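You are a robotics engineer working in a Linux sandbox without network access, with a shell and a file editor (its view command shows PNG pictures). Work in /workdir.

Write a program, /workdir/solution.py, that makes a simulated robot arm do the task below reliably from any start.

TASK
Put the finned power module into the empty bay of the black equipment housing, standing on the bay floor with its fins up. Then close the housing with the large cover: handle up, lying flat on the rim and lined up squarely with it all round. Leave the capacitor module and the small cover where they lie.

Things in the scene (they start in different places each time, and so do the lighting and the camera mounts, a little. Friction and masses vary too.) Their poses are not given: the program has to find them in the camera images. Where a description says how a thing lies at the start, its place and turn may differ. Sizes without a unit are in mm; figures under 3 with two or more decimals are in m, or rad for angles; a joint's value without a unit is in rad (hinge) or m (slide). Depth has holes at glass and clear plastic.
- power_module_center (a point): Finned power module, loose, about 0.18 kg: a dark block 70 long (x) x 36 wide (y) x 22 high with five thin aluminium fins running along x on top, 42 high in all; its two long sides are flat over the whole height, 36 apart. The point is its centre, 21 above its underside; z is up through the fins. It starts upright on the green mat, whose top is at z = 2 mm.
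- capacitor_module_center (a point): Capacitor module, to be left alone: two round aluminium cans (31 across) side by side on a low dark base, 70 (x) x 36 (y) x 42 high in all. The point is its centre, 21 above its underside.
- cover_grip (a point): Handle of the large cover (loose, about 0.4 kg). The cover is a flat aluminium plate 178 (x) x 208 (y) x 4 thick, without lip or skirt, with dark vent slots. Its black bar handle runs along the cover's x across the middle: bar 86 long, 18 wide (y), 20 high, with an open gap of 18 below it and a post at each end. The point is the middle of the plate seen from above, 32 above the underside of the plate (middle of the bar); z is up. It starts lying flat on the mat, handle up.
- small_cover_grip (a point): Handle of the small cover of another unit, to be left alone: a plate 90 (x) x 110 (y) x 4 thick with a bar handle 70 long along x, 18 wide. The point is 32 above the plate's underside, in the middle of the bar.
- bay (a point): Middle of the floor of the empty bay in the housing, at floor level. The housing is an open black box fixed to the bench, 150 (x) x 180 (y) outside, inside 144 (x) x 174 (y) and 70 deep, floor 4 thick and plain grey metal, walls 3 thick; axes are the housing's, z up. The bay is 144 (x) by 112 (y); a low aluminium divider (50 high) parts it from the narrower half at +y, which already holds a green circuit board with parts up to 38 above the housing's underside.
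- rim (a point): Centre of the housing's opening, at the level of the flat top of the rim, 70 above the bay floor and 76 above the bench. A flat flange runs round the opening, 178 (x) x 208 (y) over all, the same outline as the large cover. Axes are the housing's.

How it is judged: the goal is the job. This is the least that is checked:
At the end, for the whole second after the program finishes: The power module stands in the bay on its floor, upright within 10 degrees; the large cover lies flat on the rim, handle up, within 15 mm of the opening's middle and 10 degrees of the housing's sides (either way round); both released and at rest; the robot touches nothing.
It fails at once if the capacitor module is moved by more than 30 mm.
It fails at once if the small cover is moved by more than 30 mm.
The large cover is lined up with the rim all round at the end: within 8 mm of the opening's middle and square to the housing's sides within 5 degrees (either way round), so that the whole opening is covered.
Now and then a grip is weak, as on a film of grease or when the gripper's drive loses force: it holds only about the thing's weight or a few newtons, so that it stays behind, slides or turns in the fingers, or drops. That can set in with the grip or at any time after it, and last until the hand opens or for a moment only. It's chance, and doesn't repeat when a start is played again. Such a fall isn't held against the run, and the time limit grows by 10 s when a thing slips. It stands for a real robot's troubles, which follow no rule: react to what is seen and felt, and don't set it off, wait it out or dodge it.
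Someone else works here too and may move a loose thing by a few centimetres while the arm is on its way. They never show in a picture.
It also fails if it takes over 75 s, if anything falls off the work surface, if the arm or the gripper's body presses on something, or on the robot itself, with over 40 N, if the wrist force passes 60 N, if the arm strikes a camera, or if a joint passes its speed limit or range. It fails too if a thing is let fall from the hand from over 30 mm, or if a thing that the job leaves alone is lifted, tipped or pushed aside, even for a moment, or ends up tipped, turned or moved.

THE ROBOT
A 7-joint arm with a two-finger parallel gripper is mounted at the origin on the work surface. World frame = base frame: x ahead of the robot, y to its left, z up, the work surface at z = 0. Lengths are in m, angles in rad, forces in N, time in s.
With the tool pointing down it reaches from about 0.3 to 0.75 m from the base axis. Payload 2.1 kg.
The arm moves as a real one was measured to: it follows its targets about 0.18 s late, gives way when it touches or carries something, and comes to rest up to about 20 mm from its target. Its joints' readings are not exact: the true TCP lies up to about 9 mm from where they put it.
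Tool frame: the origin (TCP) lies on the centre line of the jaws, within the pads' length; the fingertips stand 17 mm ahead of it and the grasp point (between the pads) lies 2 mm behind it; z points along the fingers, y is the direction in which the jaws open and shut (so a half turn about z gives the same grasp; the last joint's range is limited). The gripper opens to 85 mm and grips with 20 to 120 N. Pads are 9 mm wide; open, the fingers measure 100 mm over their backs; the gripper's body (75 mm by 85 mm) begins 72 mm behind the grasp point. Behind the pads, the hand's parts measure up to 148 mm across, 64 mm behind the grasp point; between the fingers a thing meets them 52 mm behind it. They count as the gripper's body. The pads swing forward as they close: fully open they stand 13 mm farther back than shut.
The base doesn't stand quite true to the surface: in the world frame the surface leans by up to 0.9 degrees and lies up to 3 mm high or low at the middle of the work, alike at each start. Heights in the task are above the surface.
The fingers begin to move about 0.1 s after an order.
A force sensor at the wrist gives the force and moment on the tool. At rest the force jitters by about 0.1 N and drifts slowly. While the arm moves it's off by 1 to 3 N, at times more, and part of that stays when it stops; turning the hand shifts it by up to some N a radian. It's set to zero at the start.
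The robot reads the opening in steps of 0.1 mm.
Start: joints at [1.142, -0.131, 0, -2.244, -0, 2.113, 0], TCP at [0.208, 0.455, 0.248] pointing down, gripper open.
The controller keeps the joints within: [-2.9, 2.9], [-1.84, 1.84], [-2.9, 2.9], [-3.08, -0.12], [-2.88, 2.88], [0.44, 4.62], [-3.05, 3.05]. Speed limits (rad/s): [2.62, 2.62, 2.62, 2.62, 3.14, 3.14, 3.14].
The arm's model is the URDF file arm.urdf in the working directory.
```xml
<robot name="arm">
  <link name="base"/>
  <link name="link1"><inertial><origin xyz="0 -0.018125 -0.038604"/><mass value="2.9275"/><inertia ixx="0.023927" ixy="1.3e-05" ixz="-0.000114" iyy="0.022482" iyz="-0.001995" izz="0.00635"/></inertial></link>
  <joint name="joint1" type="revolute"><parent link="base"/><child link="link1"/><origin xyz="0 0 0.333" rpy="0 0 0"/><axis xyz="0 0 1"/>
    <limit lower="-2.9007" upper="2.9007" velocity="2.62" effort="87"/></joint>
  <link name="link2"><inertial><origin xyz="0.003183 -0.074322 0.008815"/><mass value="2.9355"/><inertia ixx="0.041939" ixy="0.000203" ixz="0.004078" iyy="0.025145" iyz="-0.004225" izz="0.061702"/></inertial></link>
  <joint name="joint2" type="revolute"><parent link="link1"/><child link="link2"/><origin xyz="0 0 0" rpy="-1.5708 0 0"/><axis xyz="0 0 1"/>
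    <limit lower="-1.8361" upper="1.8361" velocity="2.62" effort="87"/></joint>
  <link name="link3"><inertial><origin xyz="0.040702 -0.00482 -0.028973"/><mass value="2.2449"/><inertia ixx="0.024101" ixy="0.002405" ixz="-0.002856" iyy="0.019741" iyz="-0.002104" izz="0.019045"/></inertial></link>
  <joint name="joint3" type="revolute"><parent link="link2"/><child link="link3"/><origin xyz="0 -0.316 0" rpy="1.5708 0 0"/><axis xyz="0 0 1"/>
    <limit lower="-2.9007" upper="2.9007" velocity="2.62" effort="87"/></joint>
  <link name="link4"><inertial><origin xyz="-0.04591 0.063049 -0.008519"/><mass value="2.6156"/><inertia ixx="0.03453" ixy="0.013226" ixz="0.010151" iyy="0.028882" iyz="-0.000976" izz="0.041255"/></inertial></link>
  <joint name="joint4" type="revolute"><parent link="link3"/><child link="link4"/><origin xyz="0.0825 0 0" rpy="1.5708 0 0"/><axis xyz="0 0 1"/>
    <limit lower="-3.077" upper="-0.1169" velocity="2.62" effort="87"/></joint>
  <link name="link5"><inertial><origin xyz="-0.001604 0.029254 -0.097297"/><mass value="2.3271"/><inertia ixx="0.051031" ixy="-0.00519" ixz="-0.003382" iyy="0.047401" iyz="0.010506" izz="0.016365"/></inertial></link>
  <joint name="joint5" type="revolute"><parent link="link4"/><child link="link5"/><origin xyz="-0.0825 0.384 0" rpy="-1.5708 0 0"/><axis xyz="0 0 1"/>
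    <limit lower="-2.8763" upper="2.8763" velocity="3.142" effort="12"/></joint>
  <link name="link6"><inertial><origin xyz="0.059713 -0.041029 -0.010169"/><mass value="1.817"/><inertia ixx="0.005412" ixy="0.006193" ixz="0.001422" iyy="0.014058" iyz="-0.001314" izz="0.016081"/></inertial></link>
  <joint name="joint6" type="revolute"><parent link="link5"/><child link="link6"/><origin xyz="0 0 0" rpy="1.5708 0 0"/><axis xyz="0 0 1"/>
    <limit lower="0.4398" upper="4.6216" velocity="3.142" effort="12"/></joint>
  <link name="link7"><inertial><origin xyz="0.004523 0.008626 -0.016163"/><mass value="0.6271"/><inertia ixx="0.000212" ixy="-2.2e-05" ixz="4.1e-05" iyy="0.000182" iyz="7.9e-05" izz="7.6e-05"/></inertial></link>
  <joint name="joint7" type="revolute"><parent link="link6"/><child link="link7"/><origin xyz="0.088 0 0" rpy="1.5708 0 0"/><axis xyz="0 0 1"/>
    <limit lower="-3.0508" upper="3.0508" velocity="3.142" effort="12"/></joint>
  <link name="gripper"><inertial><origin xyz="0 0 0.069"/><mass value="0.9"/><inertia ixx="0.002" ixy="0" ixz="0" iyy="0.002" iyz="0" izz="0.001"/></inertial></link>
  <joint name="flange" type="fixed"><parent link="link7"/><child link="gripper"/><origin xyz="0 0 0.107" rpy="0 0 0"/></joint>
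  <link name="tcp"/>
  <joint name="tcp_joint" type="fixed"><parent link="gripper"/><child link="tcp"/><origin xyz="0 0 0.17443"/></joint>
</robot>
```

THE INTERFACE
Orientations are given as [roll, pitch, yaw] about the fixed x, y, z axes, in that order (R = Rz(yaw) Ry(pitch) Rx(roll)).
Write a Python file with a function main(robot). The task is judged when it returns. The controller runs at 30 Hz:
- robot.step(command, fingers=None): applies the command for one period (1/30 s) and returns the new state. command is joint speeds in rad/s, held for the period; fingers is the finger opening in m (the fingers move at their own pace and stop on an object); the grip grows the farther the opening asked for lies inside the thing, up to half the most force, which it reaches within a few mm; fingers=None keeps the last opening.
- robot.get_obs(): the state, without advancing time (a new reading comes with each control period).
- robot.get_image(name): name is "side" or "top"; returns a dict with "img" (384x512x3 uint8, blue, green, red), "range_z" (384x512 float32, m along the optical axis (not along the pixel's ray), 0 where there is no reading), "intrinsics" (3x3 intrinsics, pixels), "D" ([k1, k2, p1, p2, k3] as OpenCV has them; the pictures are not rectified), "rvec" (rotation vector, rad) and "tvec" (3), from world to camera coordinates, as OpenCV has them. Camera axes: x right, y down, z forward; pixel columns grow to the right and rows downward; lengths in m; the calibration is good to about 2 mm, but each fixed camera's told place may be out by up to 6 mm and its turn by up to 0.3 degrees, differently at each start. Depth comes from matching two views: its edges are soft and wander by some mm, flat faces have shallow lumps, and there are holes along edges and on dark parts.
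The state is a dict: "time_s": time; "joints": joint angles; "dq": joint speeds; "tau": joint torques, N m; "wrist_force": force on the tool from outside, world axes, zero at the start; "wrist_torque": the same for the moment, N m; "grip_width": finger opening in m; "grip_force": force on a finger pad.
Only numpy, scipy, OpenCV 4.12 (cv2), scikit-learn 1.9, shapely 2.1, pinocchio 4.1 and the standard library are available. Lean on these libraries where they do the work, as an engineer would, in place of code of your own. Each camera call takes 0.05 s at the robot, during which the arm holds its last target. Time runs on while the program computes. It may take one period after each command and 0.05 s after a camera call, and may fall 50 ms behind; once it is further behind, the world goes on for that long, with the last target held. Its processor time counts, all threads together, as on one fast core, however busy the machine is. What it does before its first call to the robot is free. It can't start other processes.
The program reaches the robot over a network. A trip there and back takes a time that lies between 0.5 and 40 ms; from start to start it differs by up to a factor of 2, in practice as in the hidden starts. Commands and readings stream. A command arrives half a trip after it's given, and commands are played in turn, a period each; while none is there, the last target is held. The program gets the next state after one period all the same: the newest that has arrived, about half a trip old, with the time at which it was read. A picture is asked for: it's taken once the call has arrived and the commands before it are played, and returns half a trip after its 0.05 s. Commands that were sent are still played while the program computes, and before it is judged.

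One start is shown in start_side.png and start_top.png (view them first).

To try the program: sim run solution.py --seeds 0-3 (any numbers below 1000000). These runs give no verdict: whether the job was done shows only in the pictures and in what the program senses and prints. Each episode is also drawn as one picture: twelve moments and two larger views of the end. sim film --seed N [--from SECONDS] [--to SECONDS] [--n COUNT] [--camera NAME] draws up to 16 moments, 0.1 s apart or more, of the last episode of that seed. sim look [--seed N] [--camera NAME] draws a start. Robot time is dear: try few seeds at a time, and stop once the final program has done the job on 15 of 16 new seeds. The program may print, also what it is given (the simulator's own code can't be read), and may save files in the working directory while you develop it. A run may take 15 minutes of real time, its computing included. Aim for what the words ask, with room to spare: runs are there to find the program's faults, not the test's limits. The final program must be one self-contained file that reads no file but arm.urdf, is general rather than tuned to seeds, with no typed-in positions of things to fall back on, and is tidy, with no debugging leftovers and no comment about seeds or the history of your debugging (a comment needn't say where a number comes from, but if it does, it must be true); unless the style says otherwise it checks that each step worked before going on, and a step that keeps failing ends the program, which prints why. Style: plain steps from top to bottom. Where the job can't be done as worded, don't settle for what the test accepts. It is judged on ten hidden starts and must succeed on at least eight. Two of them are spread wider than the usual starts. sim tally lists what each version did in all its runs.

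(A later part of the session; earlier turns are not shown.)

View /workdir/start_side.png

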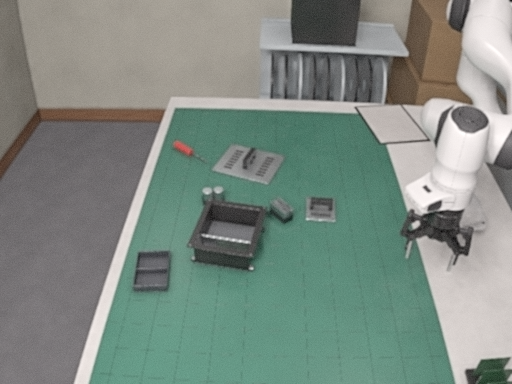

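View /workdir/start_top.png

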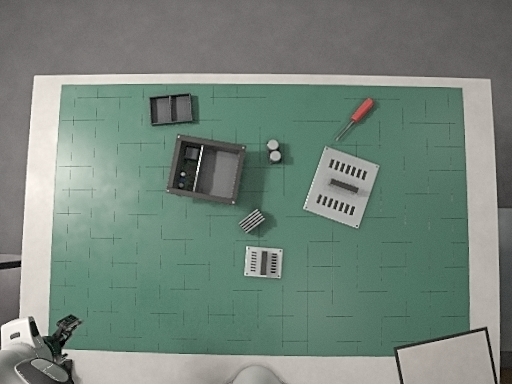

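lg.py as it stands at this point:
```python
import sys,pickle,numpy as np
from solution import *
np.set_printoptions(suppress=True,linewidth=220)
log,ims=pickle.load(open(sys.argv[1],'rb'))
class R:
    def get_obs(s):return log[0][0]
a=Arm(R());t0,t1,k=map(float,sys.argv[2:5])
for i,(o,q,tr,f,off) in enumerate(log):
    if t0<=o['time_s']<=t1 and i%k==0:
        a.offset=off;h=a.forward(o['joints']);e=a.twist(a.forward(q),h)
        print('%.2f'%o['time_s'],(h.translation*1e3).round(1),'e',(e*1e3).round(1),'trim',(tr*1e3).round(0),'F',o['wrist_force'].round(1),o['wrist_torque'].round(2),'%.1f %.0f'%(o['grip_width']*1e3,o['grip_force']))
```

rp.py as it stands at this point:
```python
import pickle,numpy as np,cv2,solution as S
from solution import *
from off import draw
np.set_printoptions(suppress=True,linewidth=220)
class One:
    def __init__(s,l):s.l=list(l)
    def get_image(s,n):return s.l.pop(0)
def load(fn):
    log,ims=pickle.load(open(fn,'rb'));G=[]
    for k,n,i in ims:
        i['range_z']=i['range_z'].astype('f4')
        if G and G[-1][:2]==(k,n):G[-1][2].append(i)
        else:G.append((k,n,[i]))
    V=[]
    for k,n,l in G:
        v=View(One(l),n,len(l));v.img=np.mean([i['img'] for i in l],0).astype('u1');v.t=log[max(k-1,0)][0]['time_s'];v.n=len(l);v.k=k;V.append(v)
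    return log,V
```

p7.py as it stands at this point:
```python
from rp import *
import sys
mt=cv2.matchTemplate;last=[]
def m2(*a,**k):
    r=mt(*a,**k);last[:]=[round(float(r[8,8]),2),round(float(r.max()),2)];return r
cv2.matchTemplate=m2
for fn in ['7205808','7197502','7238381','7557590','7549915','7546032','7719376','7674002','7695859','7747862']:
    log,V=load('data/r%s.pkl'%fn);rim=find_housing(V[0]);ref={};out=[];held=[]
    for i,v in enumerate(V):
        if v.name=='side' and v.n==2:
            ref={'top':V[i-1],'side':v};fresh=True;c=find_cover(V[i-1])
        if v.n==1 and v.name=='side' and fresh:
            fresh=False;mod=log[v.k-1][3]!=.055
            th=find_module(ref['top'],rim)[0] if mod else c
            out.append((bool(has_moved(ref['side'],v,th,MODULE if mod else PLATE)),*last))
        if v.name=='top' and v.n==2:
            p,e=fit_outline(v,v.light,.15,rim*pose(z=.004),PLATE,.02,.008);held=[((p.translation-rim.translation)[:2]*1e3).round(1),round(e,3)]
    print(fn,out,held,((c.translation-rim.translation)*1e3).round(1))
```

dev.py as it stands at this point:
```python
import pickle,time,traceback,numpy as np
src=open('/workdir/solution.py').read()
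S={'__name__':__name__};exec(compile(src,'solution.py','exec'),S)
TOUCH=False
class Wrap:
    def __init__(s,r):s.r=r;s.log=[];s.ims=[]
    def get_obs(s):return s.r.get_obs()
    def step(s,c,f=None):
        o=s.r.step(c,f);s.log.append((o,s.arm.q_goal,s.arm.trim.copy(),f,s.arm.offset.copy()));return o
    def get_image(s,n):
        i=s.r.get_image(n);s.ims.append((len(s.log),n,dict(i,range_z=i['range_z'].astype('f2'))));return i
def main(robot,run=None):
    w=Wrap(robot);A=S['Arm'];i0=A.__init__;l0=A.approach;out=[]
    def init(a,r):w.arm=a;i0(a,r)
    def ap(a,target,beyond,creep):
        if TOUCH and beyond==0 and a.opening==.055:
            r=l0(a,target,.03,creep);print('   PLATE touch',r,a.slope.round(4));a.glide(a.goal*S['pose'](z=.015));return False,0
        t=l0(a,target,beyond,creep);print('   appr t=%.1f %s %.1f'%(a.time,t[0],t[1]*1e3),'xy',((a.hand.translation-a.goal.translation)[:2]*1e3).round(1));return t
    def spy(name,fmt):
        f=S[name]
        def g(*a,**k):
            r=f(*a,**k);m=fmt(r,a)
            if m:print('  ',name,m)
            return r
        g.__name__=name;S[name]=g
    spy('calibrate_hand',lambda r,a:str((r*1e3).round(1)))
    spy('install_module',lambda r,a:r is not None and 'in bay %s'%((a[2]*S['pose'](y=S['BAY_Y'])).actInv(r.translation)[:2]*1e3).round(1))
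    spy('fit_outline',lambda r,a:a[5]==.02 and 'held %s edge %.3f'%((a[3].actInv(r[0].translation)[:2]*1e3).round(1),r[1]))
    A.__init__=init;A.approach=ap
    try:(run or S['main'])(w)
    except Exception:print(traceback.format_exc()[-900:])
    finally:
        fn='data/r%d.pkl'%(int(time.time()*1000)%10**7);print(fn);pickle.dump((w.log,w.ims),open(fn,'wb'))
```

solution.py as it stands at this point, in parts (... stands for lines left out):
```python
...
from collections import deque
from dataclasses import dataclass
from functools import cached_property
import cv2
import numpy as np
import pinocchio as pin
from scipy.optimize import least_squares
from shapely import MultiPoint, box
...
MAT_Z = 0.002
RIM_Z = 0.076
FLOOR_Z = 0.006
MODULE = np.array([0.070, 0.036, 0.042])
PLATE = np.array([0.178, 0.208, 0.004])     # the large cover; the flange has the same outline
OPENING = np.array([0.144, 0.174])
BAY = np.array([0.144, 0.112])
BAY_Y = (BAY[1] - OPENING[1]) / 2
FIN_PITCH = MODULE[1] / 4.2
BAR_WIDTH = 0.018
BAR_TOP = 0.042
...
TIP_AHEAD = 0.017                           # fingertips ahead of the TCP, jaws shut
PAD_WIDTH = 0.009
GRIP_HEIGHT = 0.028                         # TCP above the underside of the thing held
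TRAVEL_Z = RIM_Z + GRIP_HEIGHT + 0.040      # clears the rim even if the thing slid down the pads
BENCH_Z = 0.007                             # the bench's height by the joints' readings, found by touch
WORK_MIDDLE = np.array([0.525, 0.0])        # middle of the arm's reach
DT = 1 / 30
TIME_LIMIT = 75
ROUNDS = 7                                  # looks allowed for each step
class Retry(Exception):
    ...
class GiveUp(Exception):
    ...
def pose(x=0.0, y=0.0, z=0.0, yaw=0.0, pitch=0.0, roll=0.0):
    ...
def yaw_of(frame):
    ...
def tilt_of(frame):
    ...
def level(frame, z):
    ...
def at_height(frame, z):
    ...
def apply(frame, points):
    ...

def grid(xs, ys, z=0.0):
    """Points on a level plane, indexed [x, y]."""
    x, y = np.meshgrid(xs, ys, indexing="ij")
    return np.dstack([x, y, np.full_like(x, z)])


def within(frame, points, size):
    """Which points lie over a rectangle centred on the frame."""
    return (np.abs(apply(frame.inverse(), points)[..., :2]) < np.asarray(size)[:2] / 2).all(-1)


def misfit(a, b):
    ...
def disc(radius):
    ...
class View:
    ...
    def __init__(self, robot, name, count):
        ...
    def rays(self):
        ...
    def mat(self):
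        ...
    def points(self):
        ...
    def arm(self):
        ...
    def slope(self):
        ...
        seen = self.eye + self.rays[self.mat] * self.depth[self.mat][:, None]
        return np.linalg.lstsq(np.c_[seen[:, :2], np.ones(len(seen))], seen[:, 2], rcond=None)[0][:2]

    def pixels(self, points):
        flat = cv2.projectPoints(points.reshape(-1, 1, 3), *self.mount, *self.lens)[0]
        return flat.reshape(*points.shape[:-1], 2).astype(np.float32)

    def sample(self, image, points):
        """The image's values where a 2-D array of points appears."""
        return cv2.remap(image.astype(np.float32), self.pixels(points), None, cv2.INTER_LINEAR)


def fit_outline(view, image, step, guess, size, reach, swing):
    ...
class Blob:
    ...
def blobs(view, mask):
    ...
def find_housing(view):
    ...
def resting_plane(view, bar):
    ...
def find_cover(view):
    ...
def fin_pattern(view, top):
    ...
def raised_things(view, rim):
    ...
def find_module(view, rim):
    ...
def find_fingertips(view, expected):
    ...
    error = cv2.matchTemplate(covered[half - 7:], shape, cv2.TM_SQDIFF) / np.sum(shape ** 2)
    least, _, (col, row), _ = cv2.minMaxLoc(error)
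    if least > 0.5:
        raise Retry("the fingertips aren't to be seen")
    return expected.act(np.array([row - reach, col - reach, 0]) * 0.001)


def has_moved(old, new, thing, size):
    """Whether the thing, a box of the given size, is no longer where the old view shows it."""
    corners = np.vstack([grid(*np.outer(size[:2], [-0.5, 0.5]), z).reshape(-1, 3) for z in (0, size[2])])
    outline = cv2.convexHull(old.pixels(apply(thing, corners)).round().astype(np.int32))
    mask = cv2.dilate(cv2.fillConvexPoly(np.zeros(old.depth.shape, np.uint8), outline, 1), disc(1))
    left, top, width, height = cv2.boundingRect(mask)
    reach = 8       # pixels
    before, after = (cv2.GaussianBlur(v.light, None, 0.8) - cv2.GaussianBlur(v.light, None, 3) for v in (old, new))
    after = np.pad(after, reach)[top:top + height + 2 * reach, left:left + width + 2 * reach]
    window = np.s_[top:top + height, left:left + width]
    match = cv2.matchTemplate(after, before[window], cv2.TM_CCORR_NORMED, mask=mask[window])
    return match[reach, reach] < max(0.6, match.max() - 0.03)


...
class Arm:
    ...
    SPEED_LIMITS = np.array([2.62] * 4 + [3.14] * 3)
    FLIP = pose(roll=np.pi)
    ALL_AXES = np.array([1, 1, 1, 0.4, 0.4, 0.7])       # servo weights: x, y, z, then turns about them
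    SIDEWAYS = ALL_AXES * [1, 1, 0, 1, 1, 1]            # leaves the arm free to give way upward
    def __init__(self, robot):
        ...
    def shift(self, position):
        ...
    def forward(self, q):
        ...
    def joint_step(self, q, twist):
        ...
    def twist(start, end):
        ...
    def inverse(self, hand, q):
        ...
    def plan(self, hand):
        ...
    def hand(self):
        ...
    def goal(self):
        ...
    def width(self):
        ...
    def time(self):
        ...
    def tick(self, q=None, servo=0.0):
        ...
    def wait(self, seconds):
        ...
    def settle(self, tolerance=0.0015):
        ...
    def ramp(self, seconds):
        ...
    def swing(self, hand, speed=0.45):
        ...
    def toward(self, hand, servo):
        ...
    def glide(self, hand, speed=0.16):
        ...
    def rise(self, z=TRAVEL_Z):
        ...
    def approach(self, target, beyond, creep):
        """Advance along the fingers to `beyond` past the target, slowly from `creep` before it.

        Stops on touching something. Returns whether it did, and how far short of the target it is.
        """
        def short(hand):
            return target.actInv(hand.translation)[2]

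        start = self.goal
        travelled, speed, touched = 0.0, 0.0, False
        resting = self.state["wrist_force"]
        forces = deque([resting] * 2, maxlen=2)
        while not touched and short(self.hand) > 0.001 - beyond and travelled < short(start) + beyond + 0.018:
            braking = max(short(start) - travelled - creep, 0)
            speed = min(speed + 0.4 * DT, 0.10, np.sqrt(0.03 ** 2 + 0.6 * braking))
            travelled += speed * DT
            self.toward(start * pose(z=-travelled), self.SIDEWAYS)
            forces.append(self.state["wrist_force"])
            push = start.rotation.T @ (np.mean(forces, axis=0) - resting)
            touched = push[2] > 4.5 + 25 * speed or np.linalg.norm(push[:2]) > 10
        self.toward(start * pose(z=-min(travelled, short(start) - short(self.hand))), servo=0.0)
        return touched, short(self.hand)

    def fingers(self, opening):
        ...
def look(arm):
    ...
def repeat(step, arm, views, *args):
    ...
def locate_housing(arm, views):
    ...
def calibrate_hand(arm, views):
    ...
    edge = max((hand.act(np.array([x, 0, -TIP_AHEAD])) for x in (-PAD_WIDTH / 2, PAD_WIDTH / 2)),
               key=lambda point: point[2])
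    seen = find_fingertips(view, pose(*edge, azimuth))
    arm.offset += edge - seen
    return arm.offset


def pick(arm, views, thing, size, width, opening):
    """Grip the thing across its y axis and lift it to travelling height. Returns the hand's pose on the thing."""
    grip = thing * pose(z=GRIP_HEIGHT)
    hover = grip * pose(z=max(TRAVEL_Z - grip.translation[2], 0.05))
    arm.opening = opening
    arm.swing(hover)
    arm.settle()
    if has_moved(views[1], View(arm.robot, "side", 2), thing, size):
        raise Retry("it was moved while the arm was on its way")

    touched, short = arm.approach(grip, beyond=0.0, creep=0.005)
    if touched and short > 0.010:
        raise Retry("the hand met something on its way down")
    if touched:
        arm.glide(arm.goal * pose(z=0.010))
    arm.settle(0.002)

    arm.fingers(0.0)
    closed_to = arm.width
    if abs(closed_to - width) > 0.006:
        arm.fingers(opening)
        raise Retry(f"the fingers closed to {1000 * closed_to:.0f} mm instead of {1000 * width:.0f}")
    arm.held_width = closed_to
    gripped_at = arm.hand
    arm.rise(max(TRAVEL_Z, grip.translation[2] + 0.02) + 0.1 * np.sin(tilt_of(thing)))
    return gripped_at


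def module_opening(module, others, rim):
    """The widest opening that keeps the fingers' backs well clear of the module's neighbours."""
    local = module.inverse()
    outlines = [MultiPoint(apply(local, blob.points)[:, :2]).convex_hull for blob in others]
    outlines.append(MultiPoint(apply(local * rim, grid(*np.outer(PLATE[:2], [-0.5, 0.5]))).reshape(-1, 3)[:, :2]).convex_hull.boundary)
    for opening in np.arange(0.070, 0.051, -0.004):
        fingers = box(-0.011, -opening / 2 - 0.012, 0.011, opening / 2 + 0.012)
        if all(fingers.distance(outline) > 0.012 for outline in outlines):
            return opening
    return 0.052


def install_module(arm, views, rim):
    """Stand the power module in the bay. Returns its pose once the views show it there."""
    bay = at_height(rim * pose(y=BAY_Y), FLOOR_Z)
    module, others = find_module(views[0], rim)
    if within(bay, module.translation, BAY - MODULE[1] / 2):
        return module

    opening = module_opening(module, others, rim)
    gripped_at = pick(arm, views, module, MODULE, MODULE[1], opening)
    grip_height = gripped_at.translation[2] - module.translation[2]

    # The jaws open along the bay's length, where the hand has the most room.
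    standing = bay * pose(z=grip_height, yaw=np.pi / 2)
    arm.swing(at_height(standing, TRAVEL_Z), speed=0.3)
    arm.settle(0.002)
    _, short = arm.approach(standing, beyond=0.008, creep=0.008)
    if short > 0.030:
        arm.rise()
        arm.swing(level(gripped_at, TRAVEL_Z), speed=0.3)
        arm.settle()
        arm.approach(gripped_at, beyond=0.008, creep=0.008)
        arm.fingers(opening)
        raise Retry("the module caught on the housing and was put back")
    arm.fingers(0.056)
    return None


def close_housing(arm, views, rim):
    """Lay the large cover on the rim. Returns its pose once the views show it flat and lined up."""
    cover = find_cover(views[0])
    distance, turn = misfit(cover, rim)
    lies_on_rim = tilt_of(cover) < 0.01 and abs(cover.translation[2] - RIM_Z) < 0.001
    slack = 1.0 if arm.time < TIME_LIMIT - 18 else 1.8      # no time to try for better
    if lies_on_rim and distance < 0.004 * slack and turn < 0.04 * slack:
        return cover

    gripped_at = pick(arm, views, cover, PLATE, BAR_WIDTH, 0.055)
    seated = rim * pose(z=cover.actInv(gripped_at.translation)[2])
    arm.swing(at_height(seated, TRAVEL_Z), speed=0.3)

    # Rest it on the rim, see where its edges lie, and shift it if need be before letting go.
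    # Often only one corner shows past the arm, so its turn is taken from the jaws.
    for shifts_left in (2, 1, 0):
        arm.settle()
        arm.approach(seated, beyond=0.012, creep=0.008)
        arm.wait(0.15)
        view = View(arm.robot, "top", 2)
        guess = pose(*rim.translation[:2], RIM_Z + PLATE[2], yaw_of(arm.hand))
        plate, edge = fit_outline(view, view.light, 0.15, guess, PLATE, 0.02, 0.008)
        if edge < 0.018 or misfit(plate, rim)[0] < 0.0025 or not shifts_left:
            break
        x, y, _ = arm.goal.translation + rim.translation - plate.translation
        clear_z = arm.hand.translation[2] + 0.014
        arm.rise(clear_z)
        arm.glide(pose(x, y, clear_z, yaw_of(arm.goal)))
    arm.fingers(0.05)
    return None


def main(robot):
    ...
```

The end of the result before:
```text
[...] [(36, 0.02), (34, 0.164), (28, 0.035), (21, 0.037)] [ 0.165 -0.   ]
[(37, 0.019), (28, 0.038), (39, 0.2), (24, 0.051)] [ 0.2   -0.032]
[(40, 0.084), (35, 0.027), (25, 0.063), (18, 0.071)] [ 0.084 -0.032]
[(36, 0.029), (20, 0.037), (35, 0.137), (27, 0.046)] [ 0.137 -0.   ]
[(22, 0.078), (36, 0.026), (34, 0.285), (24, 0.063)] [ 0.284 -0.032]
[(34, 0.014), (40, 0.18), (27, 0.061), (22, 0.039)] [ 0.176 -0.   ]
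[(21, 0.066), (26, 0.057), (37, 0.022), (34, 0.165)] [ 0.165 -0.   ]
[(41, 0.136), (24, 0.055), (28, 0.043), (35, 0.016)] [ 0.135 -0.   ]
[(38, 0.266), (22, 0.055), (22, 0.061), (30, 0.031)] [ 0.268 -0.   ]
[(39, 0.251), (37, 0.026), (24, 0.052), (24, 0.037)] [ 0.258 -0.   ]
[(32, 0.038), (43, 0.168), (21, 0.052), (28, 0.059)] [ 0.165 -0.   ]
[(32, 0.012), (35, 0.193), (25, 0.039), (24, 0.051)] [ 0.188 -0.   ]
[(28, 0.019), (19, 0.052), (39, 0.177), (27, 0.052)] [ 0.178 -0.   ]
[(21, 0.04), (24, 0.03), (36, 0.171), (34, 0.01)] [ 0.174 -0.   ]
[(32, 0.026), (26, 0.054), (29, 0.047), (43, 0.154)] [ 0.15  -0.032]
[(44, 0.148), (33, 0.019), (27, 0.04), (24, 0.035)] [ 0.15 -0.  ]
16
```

```bash
cd /workdir; python - <<'E'
s=open('solution.py').read()
def rep(a,b,new):
    global s
    i=s.index(a);j=s.index(b,i) if b else len(s);s=s[:i]+new+s[j:]
def sub(a,b):
    global s
    assert a in s,a
    s=s.replace(a,b)
rep("def has_moved","    left, top",'''def has_moved(old, new, thing, size, rim):
    """Whether the thing, a box of the given size, is no longer where the old view shows it."""
    mask = old.silhouette(thing, size)
    if np.linalg.norm((rim.translation - old.eye)[:2]) < np.linalg.norm((thing.translation - old.eye)[:2]) - 0.09:
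        mask &= 1 - old.silhouette(at_height(rim, 0), [*PLATE[:2], RIM_Z])
    if mask.sum() < 40:
        return False
''')
sub('''    def sample(self, image''','''    def silhouette(self, frame, size):
        """Mask of a box standing on the frame."""
        corners = np.vstack([apply(frame, rectangle(size, z)) for z in (0, size[2])])
        outline = cv2.convexHull(self.pixels(corners).round().astype(np.int32))
        return cv2.dilate(cv2.fillConvexPoly(np.zeros(self.depth.shape, np.uint8), outline, 1), disc(1))

    def sample(self, image''')
sub('''def within(''','''def rectangle(size, z=0.0):
    return grid(*np.outer(size[:2], [-0.5, 0.5]), z).reshape(-1, 3)


def within(''')
sub("grid(*np.outer(PLATE[:2], [-0.5, 0.5]))).reshape(-1, 3)[:, :2]","rectangle(PLATE))[:, :2]")
sub("def pick(arm, views, thing,","def pick(arm, views, rim, thing,");sub("2), thing, size):","2), thing, size, rim):")
sub("pick(arm, views, module","pick(arm, views, rim, module");sub("pick(arm, views, cover","pick(arm, views, rim, cover")
open('solution.py','w').write(s)
E
sed -i 's/else PLATE))/else PLATE,rim))/' p7.py; sed -i 's/m,MODULE)/m,MODULE,rim)/' off.py; python p7.py | cut -c1-90; sim run dev.py --seeds 11-18 | grep -v drawn
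```

```text
7205808 [(False, 0.99, 0.99), (False, 1.0, 1.0)] [array([0.2, 0.6]), np.float64(0.077)] [0
7197502 [(False, 0.92, 0.92), (False, 0.83, 0.83)] [array([0., 0.]), np.float64(0.146)] [-
7238381 [(True, -0.15, 0.92), (False, 0.95, 0.95), (False, 0.99, 0.99)] [array([0., 0.]), 
7557590 [(True, -0.29, 0.96), (False, 0.99, 0.99), (False, 1.0, 1.0)] [array([ 2.4, -1.5])
7549915 [(False, 0.97, 0.97), (False, 0.99, 0.99)] [array([0.4, 1.6]), np.float64(0.208)] 
7546032 [(False, 0.99, 0.99), (False, 1.0, 1.0)] [array([ 1.7, -0.2]), np.float64(0.089)] 
7719376 [(False, 0.98, 0.98), (False, 0.98, 0.98), (False, 0.95, 0.95)] [array([ 1.6, -0.3
7674002 [(True, 0.29, 0.9), (False, 1.0, 1.0)] [array([1.6, 0.3]), np.float64(0.132)] [1.5
7695859 [(True, 0.63, 0.8), (False, 0.97, 0.97), (False, 1.0, 1.0)] [array([1.6, 0.3]), np
7747862 [(False, 0.99, 0.99), (False, 1.0, 1.0)] [array([3.6, 0.9]), np.float64(0.065)] [ 
seed 11: ran (34.29 s, 0.23 s of it while the program computed)
  peaks (forces smoothed over 0.04 s; joint_speed as a share of its limit): {'wrist_N': 6.92, 'joint_speed': 0.65}
  printed:
       calibrate_hand [11. -1.  7.]
       appr t=6.7 False 0.1 xy [-0.5 -0.5]
       appr t=12.7 True -0.9 xy [ 1.4 -0.8]
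       install_module in bay [6.7 2.8]
       appr t=20.6 False -0.1 xy [-0.3 -0.4]
       appr t=26.8 True -0.5 xy [ 3.3 -2.6]
       fit_outline held [6.7 4.3] edge 0.113
       appr t=30.1 True -0.0 xy [ 2.2 -1.5]
       fit_outline held [-0. -1.] edge 0.113
    Done: module in the bay, cover 1.3 mm and 0.1 degrees off the rim
    data/r8136438.pkl
seed 12: ran (35.3 s, 0.17 s of it while the program computed)
  peaks (forces smoothed over 0.04 s; joint_speed as a share of its limit): {'wrist_N': 8.34, 'joint_speed': 0.65}
  printed:
       calibrate_hand [ 0.9 -4.   7. ]
       appr t=6.4 False -0.1 xy [ 0.2 -0.2]
       appr t=13.5 True 2.5 xy [ 1.  -0.4]
       install_module in bay [3.1 9.1]
       appr t=21.4 False 0.1 xy [ 0.5 -0.2]
       appr t=27.6 True 3.3 xy [ 2.9 -2. ]
       fit_outline held [0. 4.] edge 0.153
       appr t=30.8 True 3.7 xy [ 2.8 -1.5]
       fit_outline held [-1.   0.7] edge 0.159
    Done: module in the bay, cover 2.0 mm and 0.0 degrees off the rim
    data/r8124190.pkl
seed 13: ran (38.73 s, 0.17 s of it while the program computed)
  peaks (forces smoothed over 0.04 s; joint_speed as a share of its limit): {'wrist_N': 9.0, 'joint_speed': 0.66}; upsets: ['power_module was moved 32 mm at 1.3 s']
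  printed:
       calibrate_hand [-4.5 -8.8  7. ]
    5 s, install_module: it was moved while the arm was on its way
       appr t=10.5 False -0.3 xy [-0.4  0. ]
       appr t=16.4 True -1.2 xy [0.9 0.6]
       install_module in bay [-3.   2.7]
       appr t=24.1 False -0.2 xy [-0.4  0.2]
       appr t=31.0 True -0.9 xy [0.5 0.5]
       fit_outline held [5.7 3.3] edge 0.184
       appr t=34.4 True -0.9 xy [0.2 0.1]
       fit_outline held [0.7 0. ] edge 0.178
    Done: module in the bay, cover 1.2 mm and 0.4 degrees off the rim
    data/r8135055.pkl
seed 14: ran (47.55 s, 0.24 s of it while the program computed)
  peaks (forces smoothed over 0.04 s; joint_speed as a share of its limit): {'wrist_N': 8.12, 'joint_speed': 0.66}
  printed:
       calibrate_hand [ 2.9 -6.1  7. ]
       appr t=6.5 False 0.0 xy [-0.3 -0.1]
       appr t=12.5 True -0.6 xy [0.7 0.4]
       install_module in bay [-1.6  0.1]
       appr t=20.2 False 0.1 xy [-0.5 -0.1]
       appr t=26.6 True -0.3 xy [-0.2  0.2]
       fit_outline held [-1.7  2.3] edge 0.139
       appr t=29.1 True -0.3 xy [-0.  -0.1]
       fit_outline held [1.7 0.7] edge 0.146
       appr t=35.6 False -0.4 xy [0.6 0.4]
       appr t=40.0 True -0.0 xy [2.8 1.5]
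       fit_outline held [2.7 3.3] edge 0.153
       appr t=43.3 True -0.1 xy [2.3 1.4]
       fit_outline held [-1.7 -0. ] edge 0.153
    Done: module in the bay, cover 1.7 mm and 0.5 degrees off the rim
    data/r8168881.pkl
seed 15: ran (33.37 s, 0.1 s of it while the program computed)
  peaks (forces smoothed over 0.04 s; joint_speed as a share of its limit): {'wrist_N': 5.89, 'joint_speed': 0.63}
  printed:
       calibrate_hand [-0.1 -4.   7. ]
       appr t=6.5 False -0.5 xy [-0.9  0.2]
       appr t=12.5 True -1.3 xy [ 0.6 -0.2]
       install_module in bay [ 1.1 -2.7]
       appr t=20.0 False -0.3 xy [-0.4 -0.4]
       appr t=25.8 True 1.2 xy [ 4.2 -2.1]
       fit_outline held [-5.   3.3] edge 0.125
       appr t=29.2 True 1.4 xy [ 1.7 -0.9]
       fit_outline held [-1.7  0. ] edge 0.131
    Done: module in the bay, cover 1.9 mm and 0.4 degrees off the rim
    data/r8264504.pkl
seed 16: ran (35.95 s, 0.13 s of it while the program computed)
  peaks (forces smoothed over 0.04 s; joint_speed as a share of its limit): {'wrist_N': 5.62, 'joint_speed': 0.66}; upsets: ['power_module was moved 20 mm at 1.4 s']
  printed:
       calibrate_hand [4.9 3.2 7. ]
    5 s, install_module: it was moved while the arm was on its way
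       appr t=11.1 False -0.4 xy [-0.4 -0.2]
       appr t=17.4 True -0.3 xy [0.1 0.4]
       install_module in bay [-4.4 -4.3]
       appr t=25.1 False 0.3 xy [-0.5 -0.1]
       appr t=31.6 True 1.0 xy [1.3 1. ]
       fit_outline held [-1.7  1.7] edge 0.118
    Done: module in the bay, cover 2.8 mm and 0.3 degrees off the rim
    data/r8267642.pkl
seed 17: ran (34.21 s, 0.28 s of it while the program computed)
  peaks (forces smoothed over 0.04 s; joint_speed as a share of its limit): {'wrist_N': 4.99, 'joint_speed': 0.64}
  printed:
       calibrate_hand [ 7. -9.  7.]
       appr t=6.1 False -0.0 xy [-0.7  0. ]
       appr t=12.3 True -0.2 xy [ 1.3 -0.4]
       install_module in bay [ 4.1 -0.3]
       appr t=20.2 False -0.2 xy [-0.3 -0.6]
       appr t=26.4 True 2.4 xy [ 3.3 -1.8]
       fit_outline held [5.  3.3] edge 0.071
       appr t=29.8 True 2.4 xy [ 3.5 -1.1]
       fit_outline held [ 1.7 -0. ] edge 0.065
    Done: module in the bay, cover 2.0 mm and 0.1 degrees off the rim
    data/r8262991.pkl
seed 18: ran (38.37 s, 0.38 s of it while the program computed)
  peaks (forces smoothed over 0.04 s; joint_speed as a share of its limit): {'wrist_N': 5.81, 'joint_speed': 0.64}; upsets: ['power_module was moved 35 mm at 1.5 s']
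  printed:
       calibrate_hand [ 0. -5.  7.]
    4 s, install_module: it was moved while the arm was on its way
       appr t=10.8 False -0.3 xy [-0.5  0. ]
       appr t=17.2 True -1.5 xy [ 0.6 -0.5]
       install_module in bay [ 2.3 -3. ]
       appr t=24.8 False -0.4 xy [-0.5 -0.1]
       appr t=31.4 True 1.1 xy [ 0.8 -1.1]
       fit_outline held [3.1 4.3] edge 0.125
       appr t=34.2 True 1.1 xy [ 1.4 -1.1]
       fit_outline held [ 1.7 -1.7] edge 0.125
    Done: module in the bay, cover 3.2 mm and 0.5 degrees off the rim
    data/r8319514.pkl
8 run
```

```bash
cd /workdir; python lg.py data/r8168881.pkl 28.6 31.2 2; python - <<'E'
from rp import *
log,V=load('data/r8168881.pkl');rim=find_housing(V[0]);L=[]
for v in V:
    if v.name=='top' and v.t>25:
        if v.n==3:c=find_cover(v);print(v.t,(c.translation-rim.translation).round(4),misfit(c,rim),tilt_of(c))
        p=cv2.projectPoints(rim.translation[None],*v.mount,*v.lens)[0].ravel().astype(int);im=cv2.resize(v.img,None,fx=3,fy=3,interpolation=2);draw(im,v,rim,PLATE,.004);L.append(im[3*p[1]-170:3*p[1]+170,3*p[0]-170:3*p[0]+170])
cv2.imwrite('pics/a.png',np.hstack(L))
E
```

View /workdir/pics/a.png

```text
28.60 [523.  309.9 114.6] e [-0.9 -1.5 12.7 -0.9  3.7 -0.4] trim [ 5. -1. 16. -6. -7. 21.] F [-0.   0.1 -5.1] [ 0.02 -0.02 -0.  ] 15.9 61
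28.67 [522.3 309.6 112.5] e [-1.5 -1.8 12.7 -2.6  6.7 -0.3] trim [ 5.  0. 16. -5. -9. 21.] F [-0.2  0.2 -5.1] [ 0.04 -0.01 -0.01] 15.9 61
28.73 [521.7 309.2 110.3] e [-2.2 -2.2 12.5 -4.4  9.8 -0.4] trim [  6.   1.  16.  -4. -10.  22.] F [-0.1  0.4 -5.4] [ 0.03 -0.02 -0.  ] 15.9 61
28.80 [521.1 309.  108.2] e [-2.8 -2.4 12.3 -5.9 12.4 -0.2] trim [  8.   2.  16.  -3. -13.  21.] F [-0.3 -0.2 -5. ] [ 0.01 -0.    0.  ] 15.9 60
28.87 [521.1 309.1 106.1] e [-2.7 -2.3 12.3 -6.3 12.9 -0.1] trim [  9.   3.  16.  -2. -15.  22.] F [-0.3 -0.1 -4.7] [ 0.02 -0.01  0.  ] 15.9 60
28.93 [521.6 309.6 104.1] e [-2.3 -1.8 12.3 -5.5 11.7  0.2] trim [  9.   3.  16.  -1. -16.  21.] F [-0.5  0.2 -4.9] [ 0.06  0.05 -0.  ] 15.9 61
29.00 [522.7 310.4 103.7] e [-1.1 -1.  13.8 -3.7  8.1  0.7] trim [ 10.   3.  16.  -1. -17.  21.] F [ 0.   0.2 -4.5] [ 0.08 -0.16 -0.01] 15.9 61
29.07 [523.5 311.1 103.5] e [-0.3 -0.3 15.7 -2.1  5.1  1.2] trim [  9.   3.  16.  -1. -17.  21.] F [-0.9 -0.1 -0.7] [-0.16  0.16 -0.01] 15.9 61
29.13 [524.  311.4 103.5] e [ 0.2 -0.  -0.  -1.3  3.3  1.6] trim [  9.   3.  16.  -1. -17.  21.] F [-0.8 -0.4 -0.5] [-0.17  0.19  0.01] 15.9 61
29.20 [524.4 311.7 103.8] e [ 0.6  0.3  0.3 -0.8  2.3  1.7] trim [  9.   3.  16.  -1. -17.  21.] F [-0.6 -0.5 -5. ] [-0.07  0.1   0.01] 15.9 61
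29.37 [526.4 313.  105.9] e [ 2.6  1.6  2.4  1.6 -2.   1.9] trim [  9.   3.  16.  -1. -17.  21.] F [-0.3  0.3 -5.3] [ 0.02 -0.03 -0.01] 15.9 61
29.43 [526.9 313.2 106.3] e [ 3.   1.8  2.8  2.2 -2.9  1.8] trim [  9.   3.  16.  -1. -17.  21.] F [-0.   0.2 -5.3] [ 0.02 -0.01  0.  ] 15.9 61
29.50 [527.5 313.6 107.1] e [ 3.6  2.2  3.5  2.9 -4.2  1.9] trim [  9.   3.  16.  -1. -17.  21.] F [-0.6 -0.1 -0.5] [-0.    0.02 -0.01] 24.4 0
29.57 [529.5 314.7 109.3] e [ 5.6  3.3  5.8  5.4 -8.5  1.9] trim [  9.   3.  16.  -1. -17.  21.] F [ 0.2 -0.   0.1] [ 0.01 -0.02  0.01] 34.4 0
29.63 [531.2 315.7 111.4] e [  7.4   4.3   7.9   7.8 -12.6   1.8] trim [  9.   3.  16.  -1. -17.  21.] F [-0.  -0.1  0.3] [ 0.02 -0.03  0.  ] 44.4 0
29.70 [532.3 316.3 112.9] e [  8.5   4.9   9.4   9.3 -15.3   1.8] trim [  9.   3.  16.  -1. -17.  21.] F [-0.   0.4  0.1] [ 0.01 -0.02  0.01] 49.8 0
29.77 [532.8 316.6 113.7] e [  9.    5.2  10.1  10.1 -16.5   1.8] trim [  9.   3.  16.  -1. -17.  21.] F [-0.1  0.2  0. ] [ 0.03 -0.02  0.01] 50.0 0
29.83 [532.9 316.7 113.8] e [  9.    5.3  10.2  10.2 -16.8   1.8] trim [  8.   2.  16.  -2. -16.  20.] F [-0.2  0.2 -0.1] [ 0.01 -0.01 -0.  ] 50.0 0
29.90 [532.9 316.7 113.8] e [  9.    5.3   8.7  10.2 -16.8   1.9] trim [  5.   0.  16.  -3. -14.  20.] F [-0.3  0.  -0.1] [ 0.01 -0.01  0.  ] 50.0 0
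29.97 [532.9 316.7 113.9] e [  9.1   5.3   4.2  10.3 -16.9   1.8] trim [  2.  -1.  16.  -5. -11.  20.] F [-0.2  0.  -0.2] [ 0.01 -0.01 -0.01] 50.0 0
30.03 [532.8 316.6 114.3] e [  9.    5.2  -2.7  10.1 -16.7   1.8] trim [-1. -3. 16. -6. -9. 19.] F [ 0.1  0.1 -0.6] [ 0.01 -0.02  0.01] 50.0 0
30.10 [532.1 316.3 115.9] e [  8.3   4.9  -9.7   9.1 -14.9   1.9] trim [-4. -5. 16. -7. -7. 19.] F [-0.4  0.4 -1.1] [ 0.02 -0.01  0.01] 50.0 0
30.17 [530.8 315.5 119.5] e [  6.9   4.1 -14.2   7.3 -11.8   1.9] trim [-6. -6. 16. -8. -6. 18.] F [ 0.2 -0.1 -1.1] [ 0.02 -0.02 -0.  ] 50.0 0
30.23 [529.1 314.5 125.7] e [  5.3   3.1 -14.    5.7  -8.9   1.9] trim [-7. -6. 16. -8. -5. 18.] F [-0.6  0.1 -1.2] [ 0.01 -0.01 -0.01] 50.0 0
30.30 [527.5 313.6 133.9] e [ 3.6  2.2 -8.8  4.7 -7.2  1.9] trim [-8. -7. 16. -9. -5. 17.] F [-0.4 -0.1 -0.7] [0.01 0.   0.  ] 50.0 0
30.37 [526.1 312.8 142.8] e [ 2.2  1.4 -0.5  4.7 -7.1  1.8] trim [-8. -7. 16. -9. -4. 17.] F [-0.7 -0.1  0.2] [ 0.01 -0.02 -0.02] 50.0 0
30.43 [525.1 312.2 150.7] e [ 1.5  1.   7.1  5.3 -8.1  1.8] trim [-8. -7. 16. -9. -4. 17.] F [-0.3  0.   1. ] [ 0.01  0.   -0.  ] 50.0 0
30.50 [524.3 311.8 156.2] e [ 2.9  1.9 10.4  6.1 -9.4  1.8] trim [-8. -7. 16. -9. -4. 17.] F [-0.1 -0.3  0.8] [ 0.02 -0.01  0.  ] 50.0 0
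30.57 [523.6 311.3 159.1] e [  7.3   4.6   7.9   6.5 -10.2   1.5] trim [-8. -7. 16. -9. -4. 17.] F [ 0.2 -0.   0.5] [ 0.01 -0.01 -0.02] 50.0 0
30.63 [522.4 310.6 160.1] e [15.2  9.5  0.1  6.3 -9.7  1.1] trim [-8. -7. 16. -9. -4. 17.] F [0.7 0.1 0.1] [ 0.04 -0.05 -0.01] 50.0 0
30.70 [519.7 309.1 160.9] e [ 26.1  16.3 -10.9   5.   -7.5   0.6] trim [-8. -7. 16. -9. -4. 17.] F [ 1.   0.3 -0.4] [ 0.04 -0.08 -0.  ] 50.0 0
30.77 [514.9 306.3 163.5] e [ 39.5  24.5 -22.1   3.1  -4.2  -0.1] trim [-8. -7. 16. -9. -4. 17.] F [ 1.5  0.4 -1.9] [ 0.06 -0.1  -0.  ] 50.0 0
30.83 [507.1 301.7 169.4] e [ 54.2  33.6 -30.3   0.7  -0.   -1.1] trim [-8. -7. 16. -9. -4. 17.] F [ 0.9  0.8 -1.4] [ 0.09 -0.14 -0.  ] 50.0 0
30.90 [495.4 295.  179.4] e [ 68.8  42.6 -33.   -1.7   4.3  -2. ] trim [-8. -7. 16. -9. -4. 17.] F [ 1.5  1.2 -1.5] [ 0.1  -0.17  0.01] 50.0 0
30.97 [479.4 285.8 193.3] e [ 81.5  50.5 -28.9  -4.    8.4  -3. ] trim [-8. -7. 16. -9. -4. 17.] F [ 1.1  1.6 -0.5] [ 0.11 -0.18 -0.01] 50.0 0
31.03 [458.6 273.8 209.4] e [ 90.4  56.1 -18.6  -6.5  12.7  -4. ] trim [-8. -7. 16. -9. -4. 17.] F [1.4 0.5 1.2] [ 0.16 -0.21 -0.01] 50.0 0
31.10 [432.5 258.6 223.9] e [ 93.1  57.9  -5.7 -11.4  21.3  -5.1] trim [-8. -7. 16. -9. -4. 17.] F [0.6 0.6 1.3] [ 0.12 -0.19 -0.01] 50.0 0
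31.17 [402.3 241.1 233.9] e [ 89.4  56.    6.2 -18.3  33.4  -5.8] trim [-8. -7. 16. -9. -4. 17.] F [0.4 0.5 3.5] [ 0.08 -0.13 -0.  ] 50.0 0
31.7333 [0.0029 0.0028 0.    ] (np.float64(0.00399575538475456), np.float64(0.0015401864201374238)) 0.0
45.9167 [-0.0015  0.0001  0.    ] (np.float64(0.0015098505094547333), np.float64(0.009154850426982497)) 0.0
```

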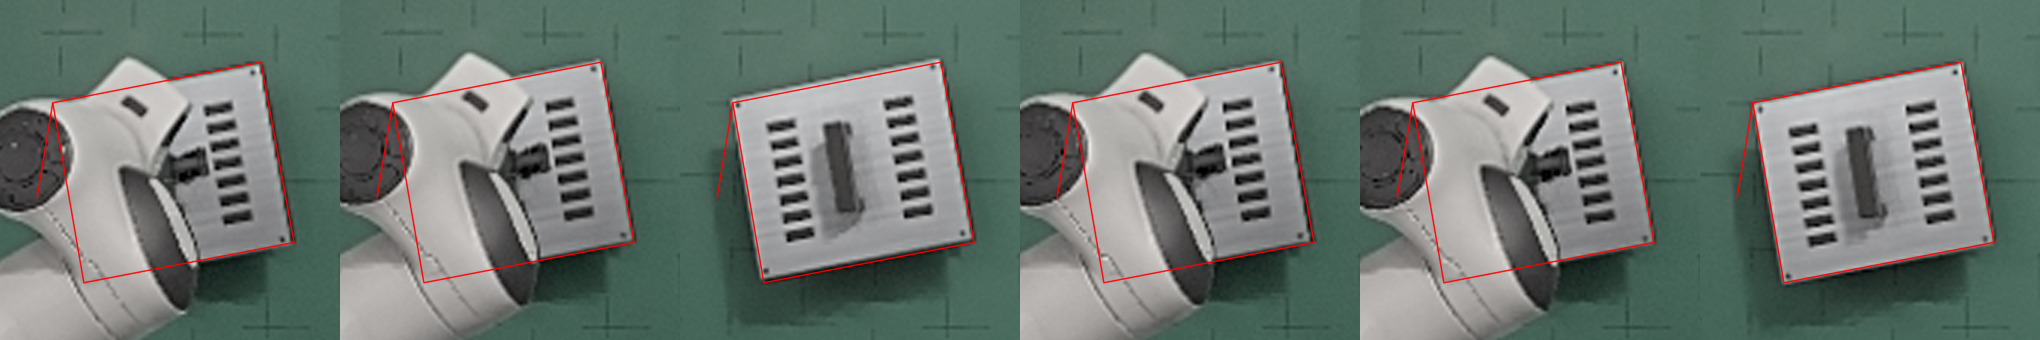

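```bash
cd /workdir; python - <<'E'
s=open('solution.py').read()
def sub(a,b):
    global s
    assert a in s,a
    s=s.replace(a,b)
sub('''        self.toward(start * pose(z=-min(travelled, short(start) - short(self.hand))), servo=0.0)
        return''','''        # Take back the part of the way that the lagging arm hasn't gone yet.
        if touched:
            self.tick(self.q_due.copy())
        else:
            self.toward(start * pose(z=short(self.hand) - short(start)), servo=0.0)
        return''')
sub("arm.glide(arm.goal * pose(z=0.010))","arm.glide(arm.goal * pose(z=arm.goal.actInv(arm.hand.translation)[2] + 0.006))")
open('solution.py','w').write(s)
E
cat > mk.py <<'E'
import sys
# test-only: loosen the fingers once, part-way through a carry
name,which,frac=sys.argv[1],sys.argv[2],float(sys.argv[3])
d=open('dev.py').read()
d=d.replace("        o=s.r.step(c,f);","""        a=s.arm;w=a.held_width
        if w is not None and not getattr(s,'done',0) and (w>.03)==%s:
            if not hasattr(s,'p0'):s.p0=a.hand.translation[:2].copy()
            if not hasattr(s,'rim'):s.rim=RIM[0].translation[:2]
            if np.linalg.norm(a.hand.translation[:2]-s.rim)<%f:s.done=1;s.left=7;s.w=w;print('   STAGED drop',round(a.time,1))
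        if getattr(s,'left',0):s.left-=1;f=s.w+.0015
        o=s.r.step(c,f);"""%(which=='module',frac))
d=d.replace("class Wrap","RIM=[]\nclass Wrap").replace("    A.__init__=init","    spy('find_housing',lambda r,a:RIM.append(r))\n    spy('find_cover',lambda r,a:'%s tilt %.2f'%(r.translation.round(3),S['tilt_of'](r)))\n    A.__init__=init")
open(name,'w').write(d)
E
python mk.py t_cov.py cover 0.25; python mk.py t_mod.py module 0.17;  sim run t_cov.py --seeds 0-1 ; sim run t_mod.py --seeds 4-5
```

```text
seed 0: ran (34.6 s, 0.13 s of it while the program computed)
  peaks (forces smoothed over 0.04 s; joint_speed as a share of its limit): {'wrist_N': 7.12, 'joint_speed': 0.64}
  printed:
       calibrate_hand [-3.8 -3.2  7. ]
       appr t=6.1 False 0.0 xy [-0.9 -0.2]
       appr t=12.4 True -0.7 xy [ 1.1 -0.6]
       install_module in bay [0.  0.3]
       find_cover [0.547 0.273 0.002] tilt 0.00
       appr t=20.4 False -0.2 xy [-0.4 -0.3]
       STAGED drop 23.6
       appr t=26.8 True 1.0 xy [ 1.9 -1.2]
       fit_outline held [4.1 4.6] edge 0.083
       appr t=30.2 True 1.3 xy [ 2.7 -1.2]
       fit_outline held [ 1. -1.] edge 0.077
       find_cover [ 0.588 -0.289  0.076] tilt 0.00
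    Done: module in the bay, cover 1.7 mm and 0.1 degrees off the rim
    data/r8501820.pkl
seed 1: ran (34.76 s, 0.13 s of it while the program computed)
  peaks (forces smoothed over 0.04 s; joint_speed as a share of its limit): {'wrist_N': 8.24, 'joint_speed': 0.63}
  printed:
       calibrate_hand [ 7. -9.  7.]
       appr t=6.4 False -0.1 xy [0.3 0.1]
       appr t=13.4 True -0.6 xy [1.4 0.4]
       install_module in bay [ 2. -2.]
       find_cover [ 0.554 -0.236  0.002] tilt 0.00
       appr t=21.2 False -0.2 xy [-0.1  0. ]
       STAGED drop 24.3
       appr t=26.9 True -3.1 xy [3.4 1.9]
       fit_outline held [3.3 3.3] edge 0.159
       appr t=30.3 True -3.1 xy [1.7 1.1]
       fit_outline held [-1.7  0. ] edge 0.159
       find_cover [0.556 0.353 0.076] tilt 0.00
    Done: module in the bay, cover 2.2 mm and 0.1 degrees off the rim
    data/r8496876.pkl
seed 0 drawn, picture: /workdir/pics/film_41_0.png
seed 1 drawn, picture: /workdir/pics/film_41_1.png
2 run
seed 4: ran (31.24 s)
  peaks (forces smoothed over 0.04 s; joint_speed as a share of its limit): {'wrist_N': 7.7, 'joint_speed': 0.65}
  printed:
       calibrate_hand [ 5.9 -4.2  7. ]
       appr t=6.5 False -0.6 xy [ 0.2 -0.2]
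       STAGED drop 9.7
       appr t=13.1 True 3.0 xy [1.6 0.7]
       install_module in bay [1.3 4.4]
       find_cover [ 0.578 -0.202  0.002] tilt 0.00
       appr t=20.4 False -0.5 xy [-0.3  0.2]
       appr t=27.1 True -0.7 xy [1.2 0.9]
       fit_outline held [ 1.7 -1.7] edge 0.187
       find_cover [0.491 0.287 0.076] tilt 0.00
    Done: module in the bay, cover 2.6 mm and 0.2 degrees off the rim
    data/r8605760.pkl
seed 5: ran (29.82 s, 0.06 s of it while the program computed)
  peaks (forces smoothed over 0.04 s; joint_speed as a share of its limit): {'wrist_N': 6.86, 'joint_speed': 0.65}
  printed:
       calibrate_hand [ 2.7 -4.7  7. ]
       appr t=6.2 False 0.1 xy [-0.2 -0.3]
       STAGED drop 8.9
       appr t=12.1 True -1.6 xy [ 0.6 -0.1]
       install_module in bay [1.2 2.1]
       find_cover [0.473 0.318 0.002] tilt 0.00
       appr t=19.5 False 0.0 xy [-0.3 -0.2]
       appr t=25.8 True -0.2 xy [ 1.9 -0.6]
       fit_outline held [1.7 1.7] edge 0.089
       find_cover [ 0.492 -0.189  0.076] tilt 0.00
    Done: module in the bay, cover 2.6 mm and 0.1 degrees off the rim
    data/r8602694.pkl
seed 4 drawn, picture: /workdir/pics/film_43_4.png
seed 5 drawn, picture: /workdir/pics/film_43_5.png
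2 run
```

```bash
cd /workdir; sed -i 's/f=s.w+.0015/f=s.w+.005/' mk.py; python mk.py t_cov.py cover 0.22; python mk.py t_mod.py module 0.15;  sim run t_cov.py --seeds 0-1 ; sim run t_mod.py --seeds 4-5
```

```text
seed 0: ran (43.48 s, 0.16 s of it while the program computed)
  peaks (forces smoothed over 0.04 s; joint_speed as a share of its limit): {'wrist_N': 7.14, 'joint_speed': 0.65}
  printed:
       calibrate_hand [-3.8 -3.2  7. ]
       appr t=6.1 False 0.0 xy [-0.9 -0.2]
       appr t=12.4 True -0.7 xy [ 1.1 -0.6]
       install_module in bay [0.  0.3]
       find_cover [0.547 0.273 0.002] tilt 0.00
       appr t=20.3 False -0.2 xy [-0.4 -0.3]
       STAGED drop 23.6
    24 s, close_housing: it slipped out of the fingers
       find_cover [ 0.658 -0.074  0.002] tilt 0.00
       appr t=30.3 False -0.2 xy [-0.5  0.4]
       appr t=36.2 True 0.1 xy [ 0.9 -0.2]
       fit_outline held [2.7 5. ] edge 0.077
       appr t=39.0 True 0.1 xy [-0.2  0.8]
       fit_outline held [-0.  -1.7] edge 0.077
       find_cover [ 0.586 -0.288  0.076] tilt 0.00
    Done: module in the bay, cover 2.5 mm and 0.0 degrees off the rim
    data/r8748685.pkl
seed 1: ran (42.58 s, 0.26 s of it while the program computed)
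  peaks (forces smoothed over 0.04 s; joint_speed as a share of its limit): {'wrist_N': 8.24, 'joint_speed': 0.64}
  printed:
       calibrate_hand [ 7. -9.  7.]
       appr t=6.4 False -0.1 xy [0.3 0.1]
       appr t=13.2 True -0.0 xy [0.8 0.2]
       install_module in bay [ 0.2 -3.3]
       find_cover [ 0.554 -0.236  0.002] tilt 0.00
       appr t=20.9 False -0.1 xy [-0.3  0.1]
       STAGED drop 24.1
    24 s, close_housing: it slipped out of the fingers
       find_cover [0.592 0.278 0.076] tilt 0.00
       appr t=30.1 False -0.7 xy [0.8 0. ]
       appr t=35.0 True -0.5 xy [1.7 1.6]
       fit_outline held [1.7 4.3] edge 0.159
       appr t=38.1 True -0.4 xy [1.2 1.4]
       fit_outline held [ 0.  -0.7] edge 0.153
       find_cover [0.559 0.353 0.076] tilt 0.00
    Done: module in the bay, cover 0.2 mm and 0.2 degrees off the rim
    data/r8749306.pkl
seed 0 drawn, picture: /workdir/pics/film_45_0.png
seed 1 drawn, picture: /workdir/pics/film_45_1.png
2 run
seed 4: ran (28.07 s, 0.05 s of it while the program computed)
  peaks (forces smoothed over 0.04 s; joint_speed as a share of its limit): {'wrist_N': 7.7, 'joint_speed': 0.65}
  printed:
       calibrate_hand [ 5.9 -4.2  7. ]
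       appr t=6.5 False -0.6 xy [ 0.2 -0.2]
       STAGED drop 9.8
    10 s, install_module: it slipped out of the fingers
    11 s, install_module: the power module isn't to be seen standing with its fins up
    11 s, install_module: the power module isn't to be seen standing with its fins up
    11 s, install_module: the power module isn't to be seen standing with its fins up
    11 s, install_module: the power module isn't to be seen standing with its fins up
       install_module in bay [-1.8 28.7]
       find_cover [ 0.578 -0.202  0.002] tilt 0.00
       appr t=17.1 False -0.7 xy [-0.5  0.2]
       appr t=23.9 True -0.7 xy [1.  0.8]
       fit_outline held [ 1.7 -1.7] edge 0.187
       find_cover [0.491 0.287 0.076] tilt 0.00
    Done: module in the bay, cover 2.6 mm and 0.7 degrees off the rim
    data/r8857007.pkl
seed 5: ran (13.62 s)
  peaks (forces smoothed over 0.04 s; joint_speed as a share of its limit): {'wrist_N': 6.6, 'joint_speed': 0.65}
  printed:
       calibrate_hand [ 2.7 -4.7  7. ]
       appr t=6.2 False 0.1 xy [-0.2 -0.3]
       STAGED drop 8.9
    9 s, install_module: it slipped out of the fingers
    11 s, install_module: the power module isn't to be seen standing with its fins up
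    11 s, install_module: the power module isn't to be seen standing with its fins up
    11 s, install_module: the power module isn't to be seen standing with its fins up
    11 s, install_module: the power module isn't to be seen standing with its fins up
    11 s, install_module: the power module isn't to be seen standing with its fins up
    11 s, install_module: the power module isn't to be seen standing with its fins up
    Stopped: install_module keeps failing: the power module isn't to be seen standing with its fins up
    data/r8812228.pkl
seed 4 drawn, picture: /workdir/pics/film_47_4.png
seed 5 drawn, picture: /workdir/pics/film_47_5.png
2 run
```

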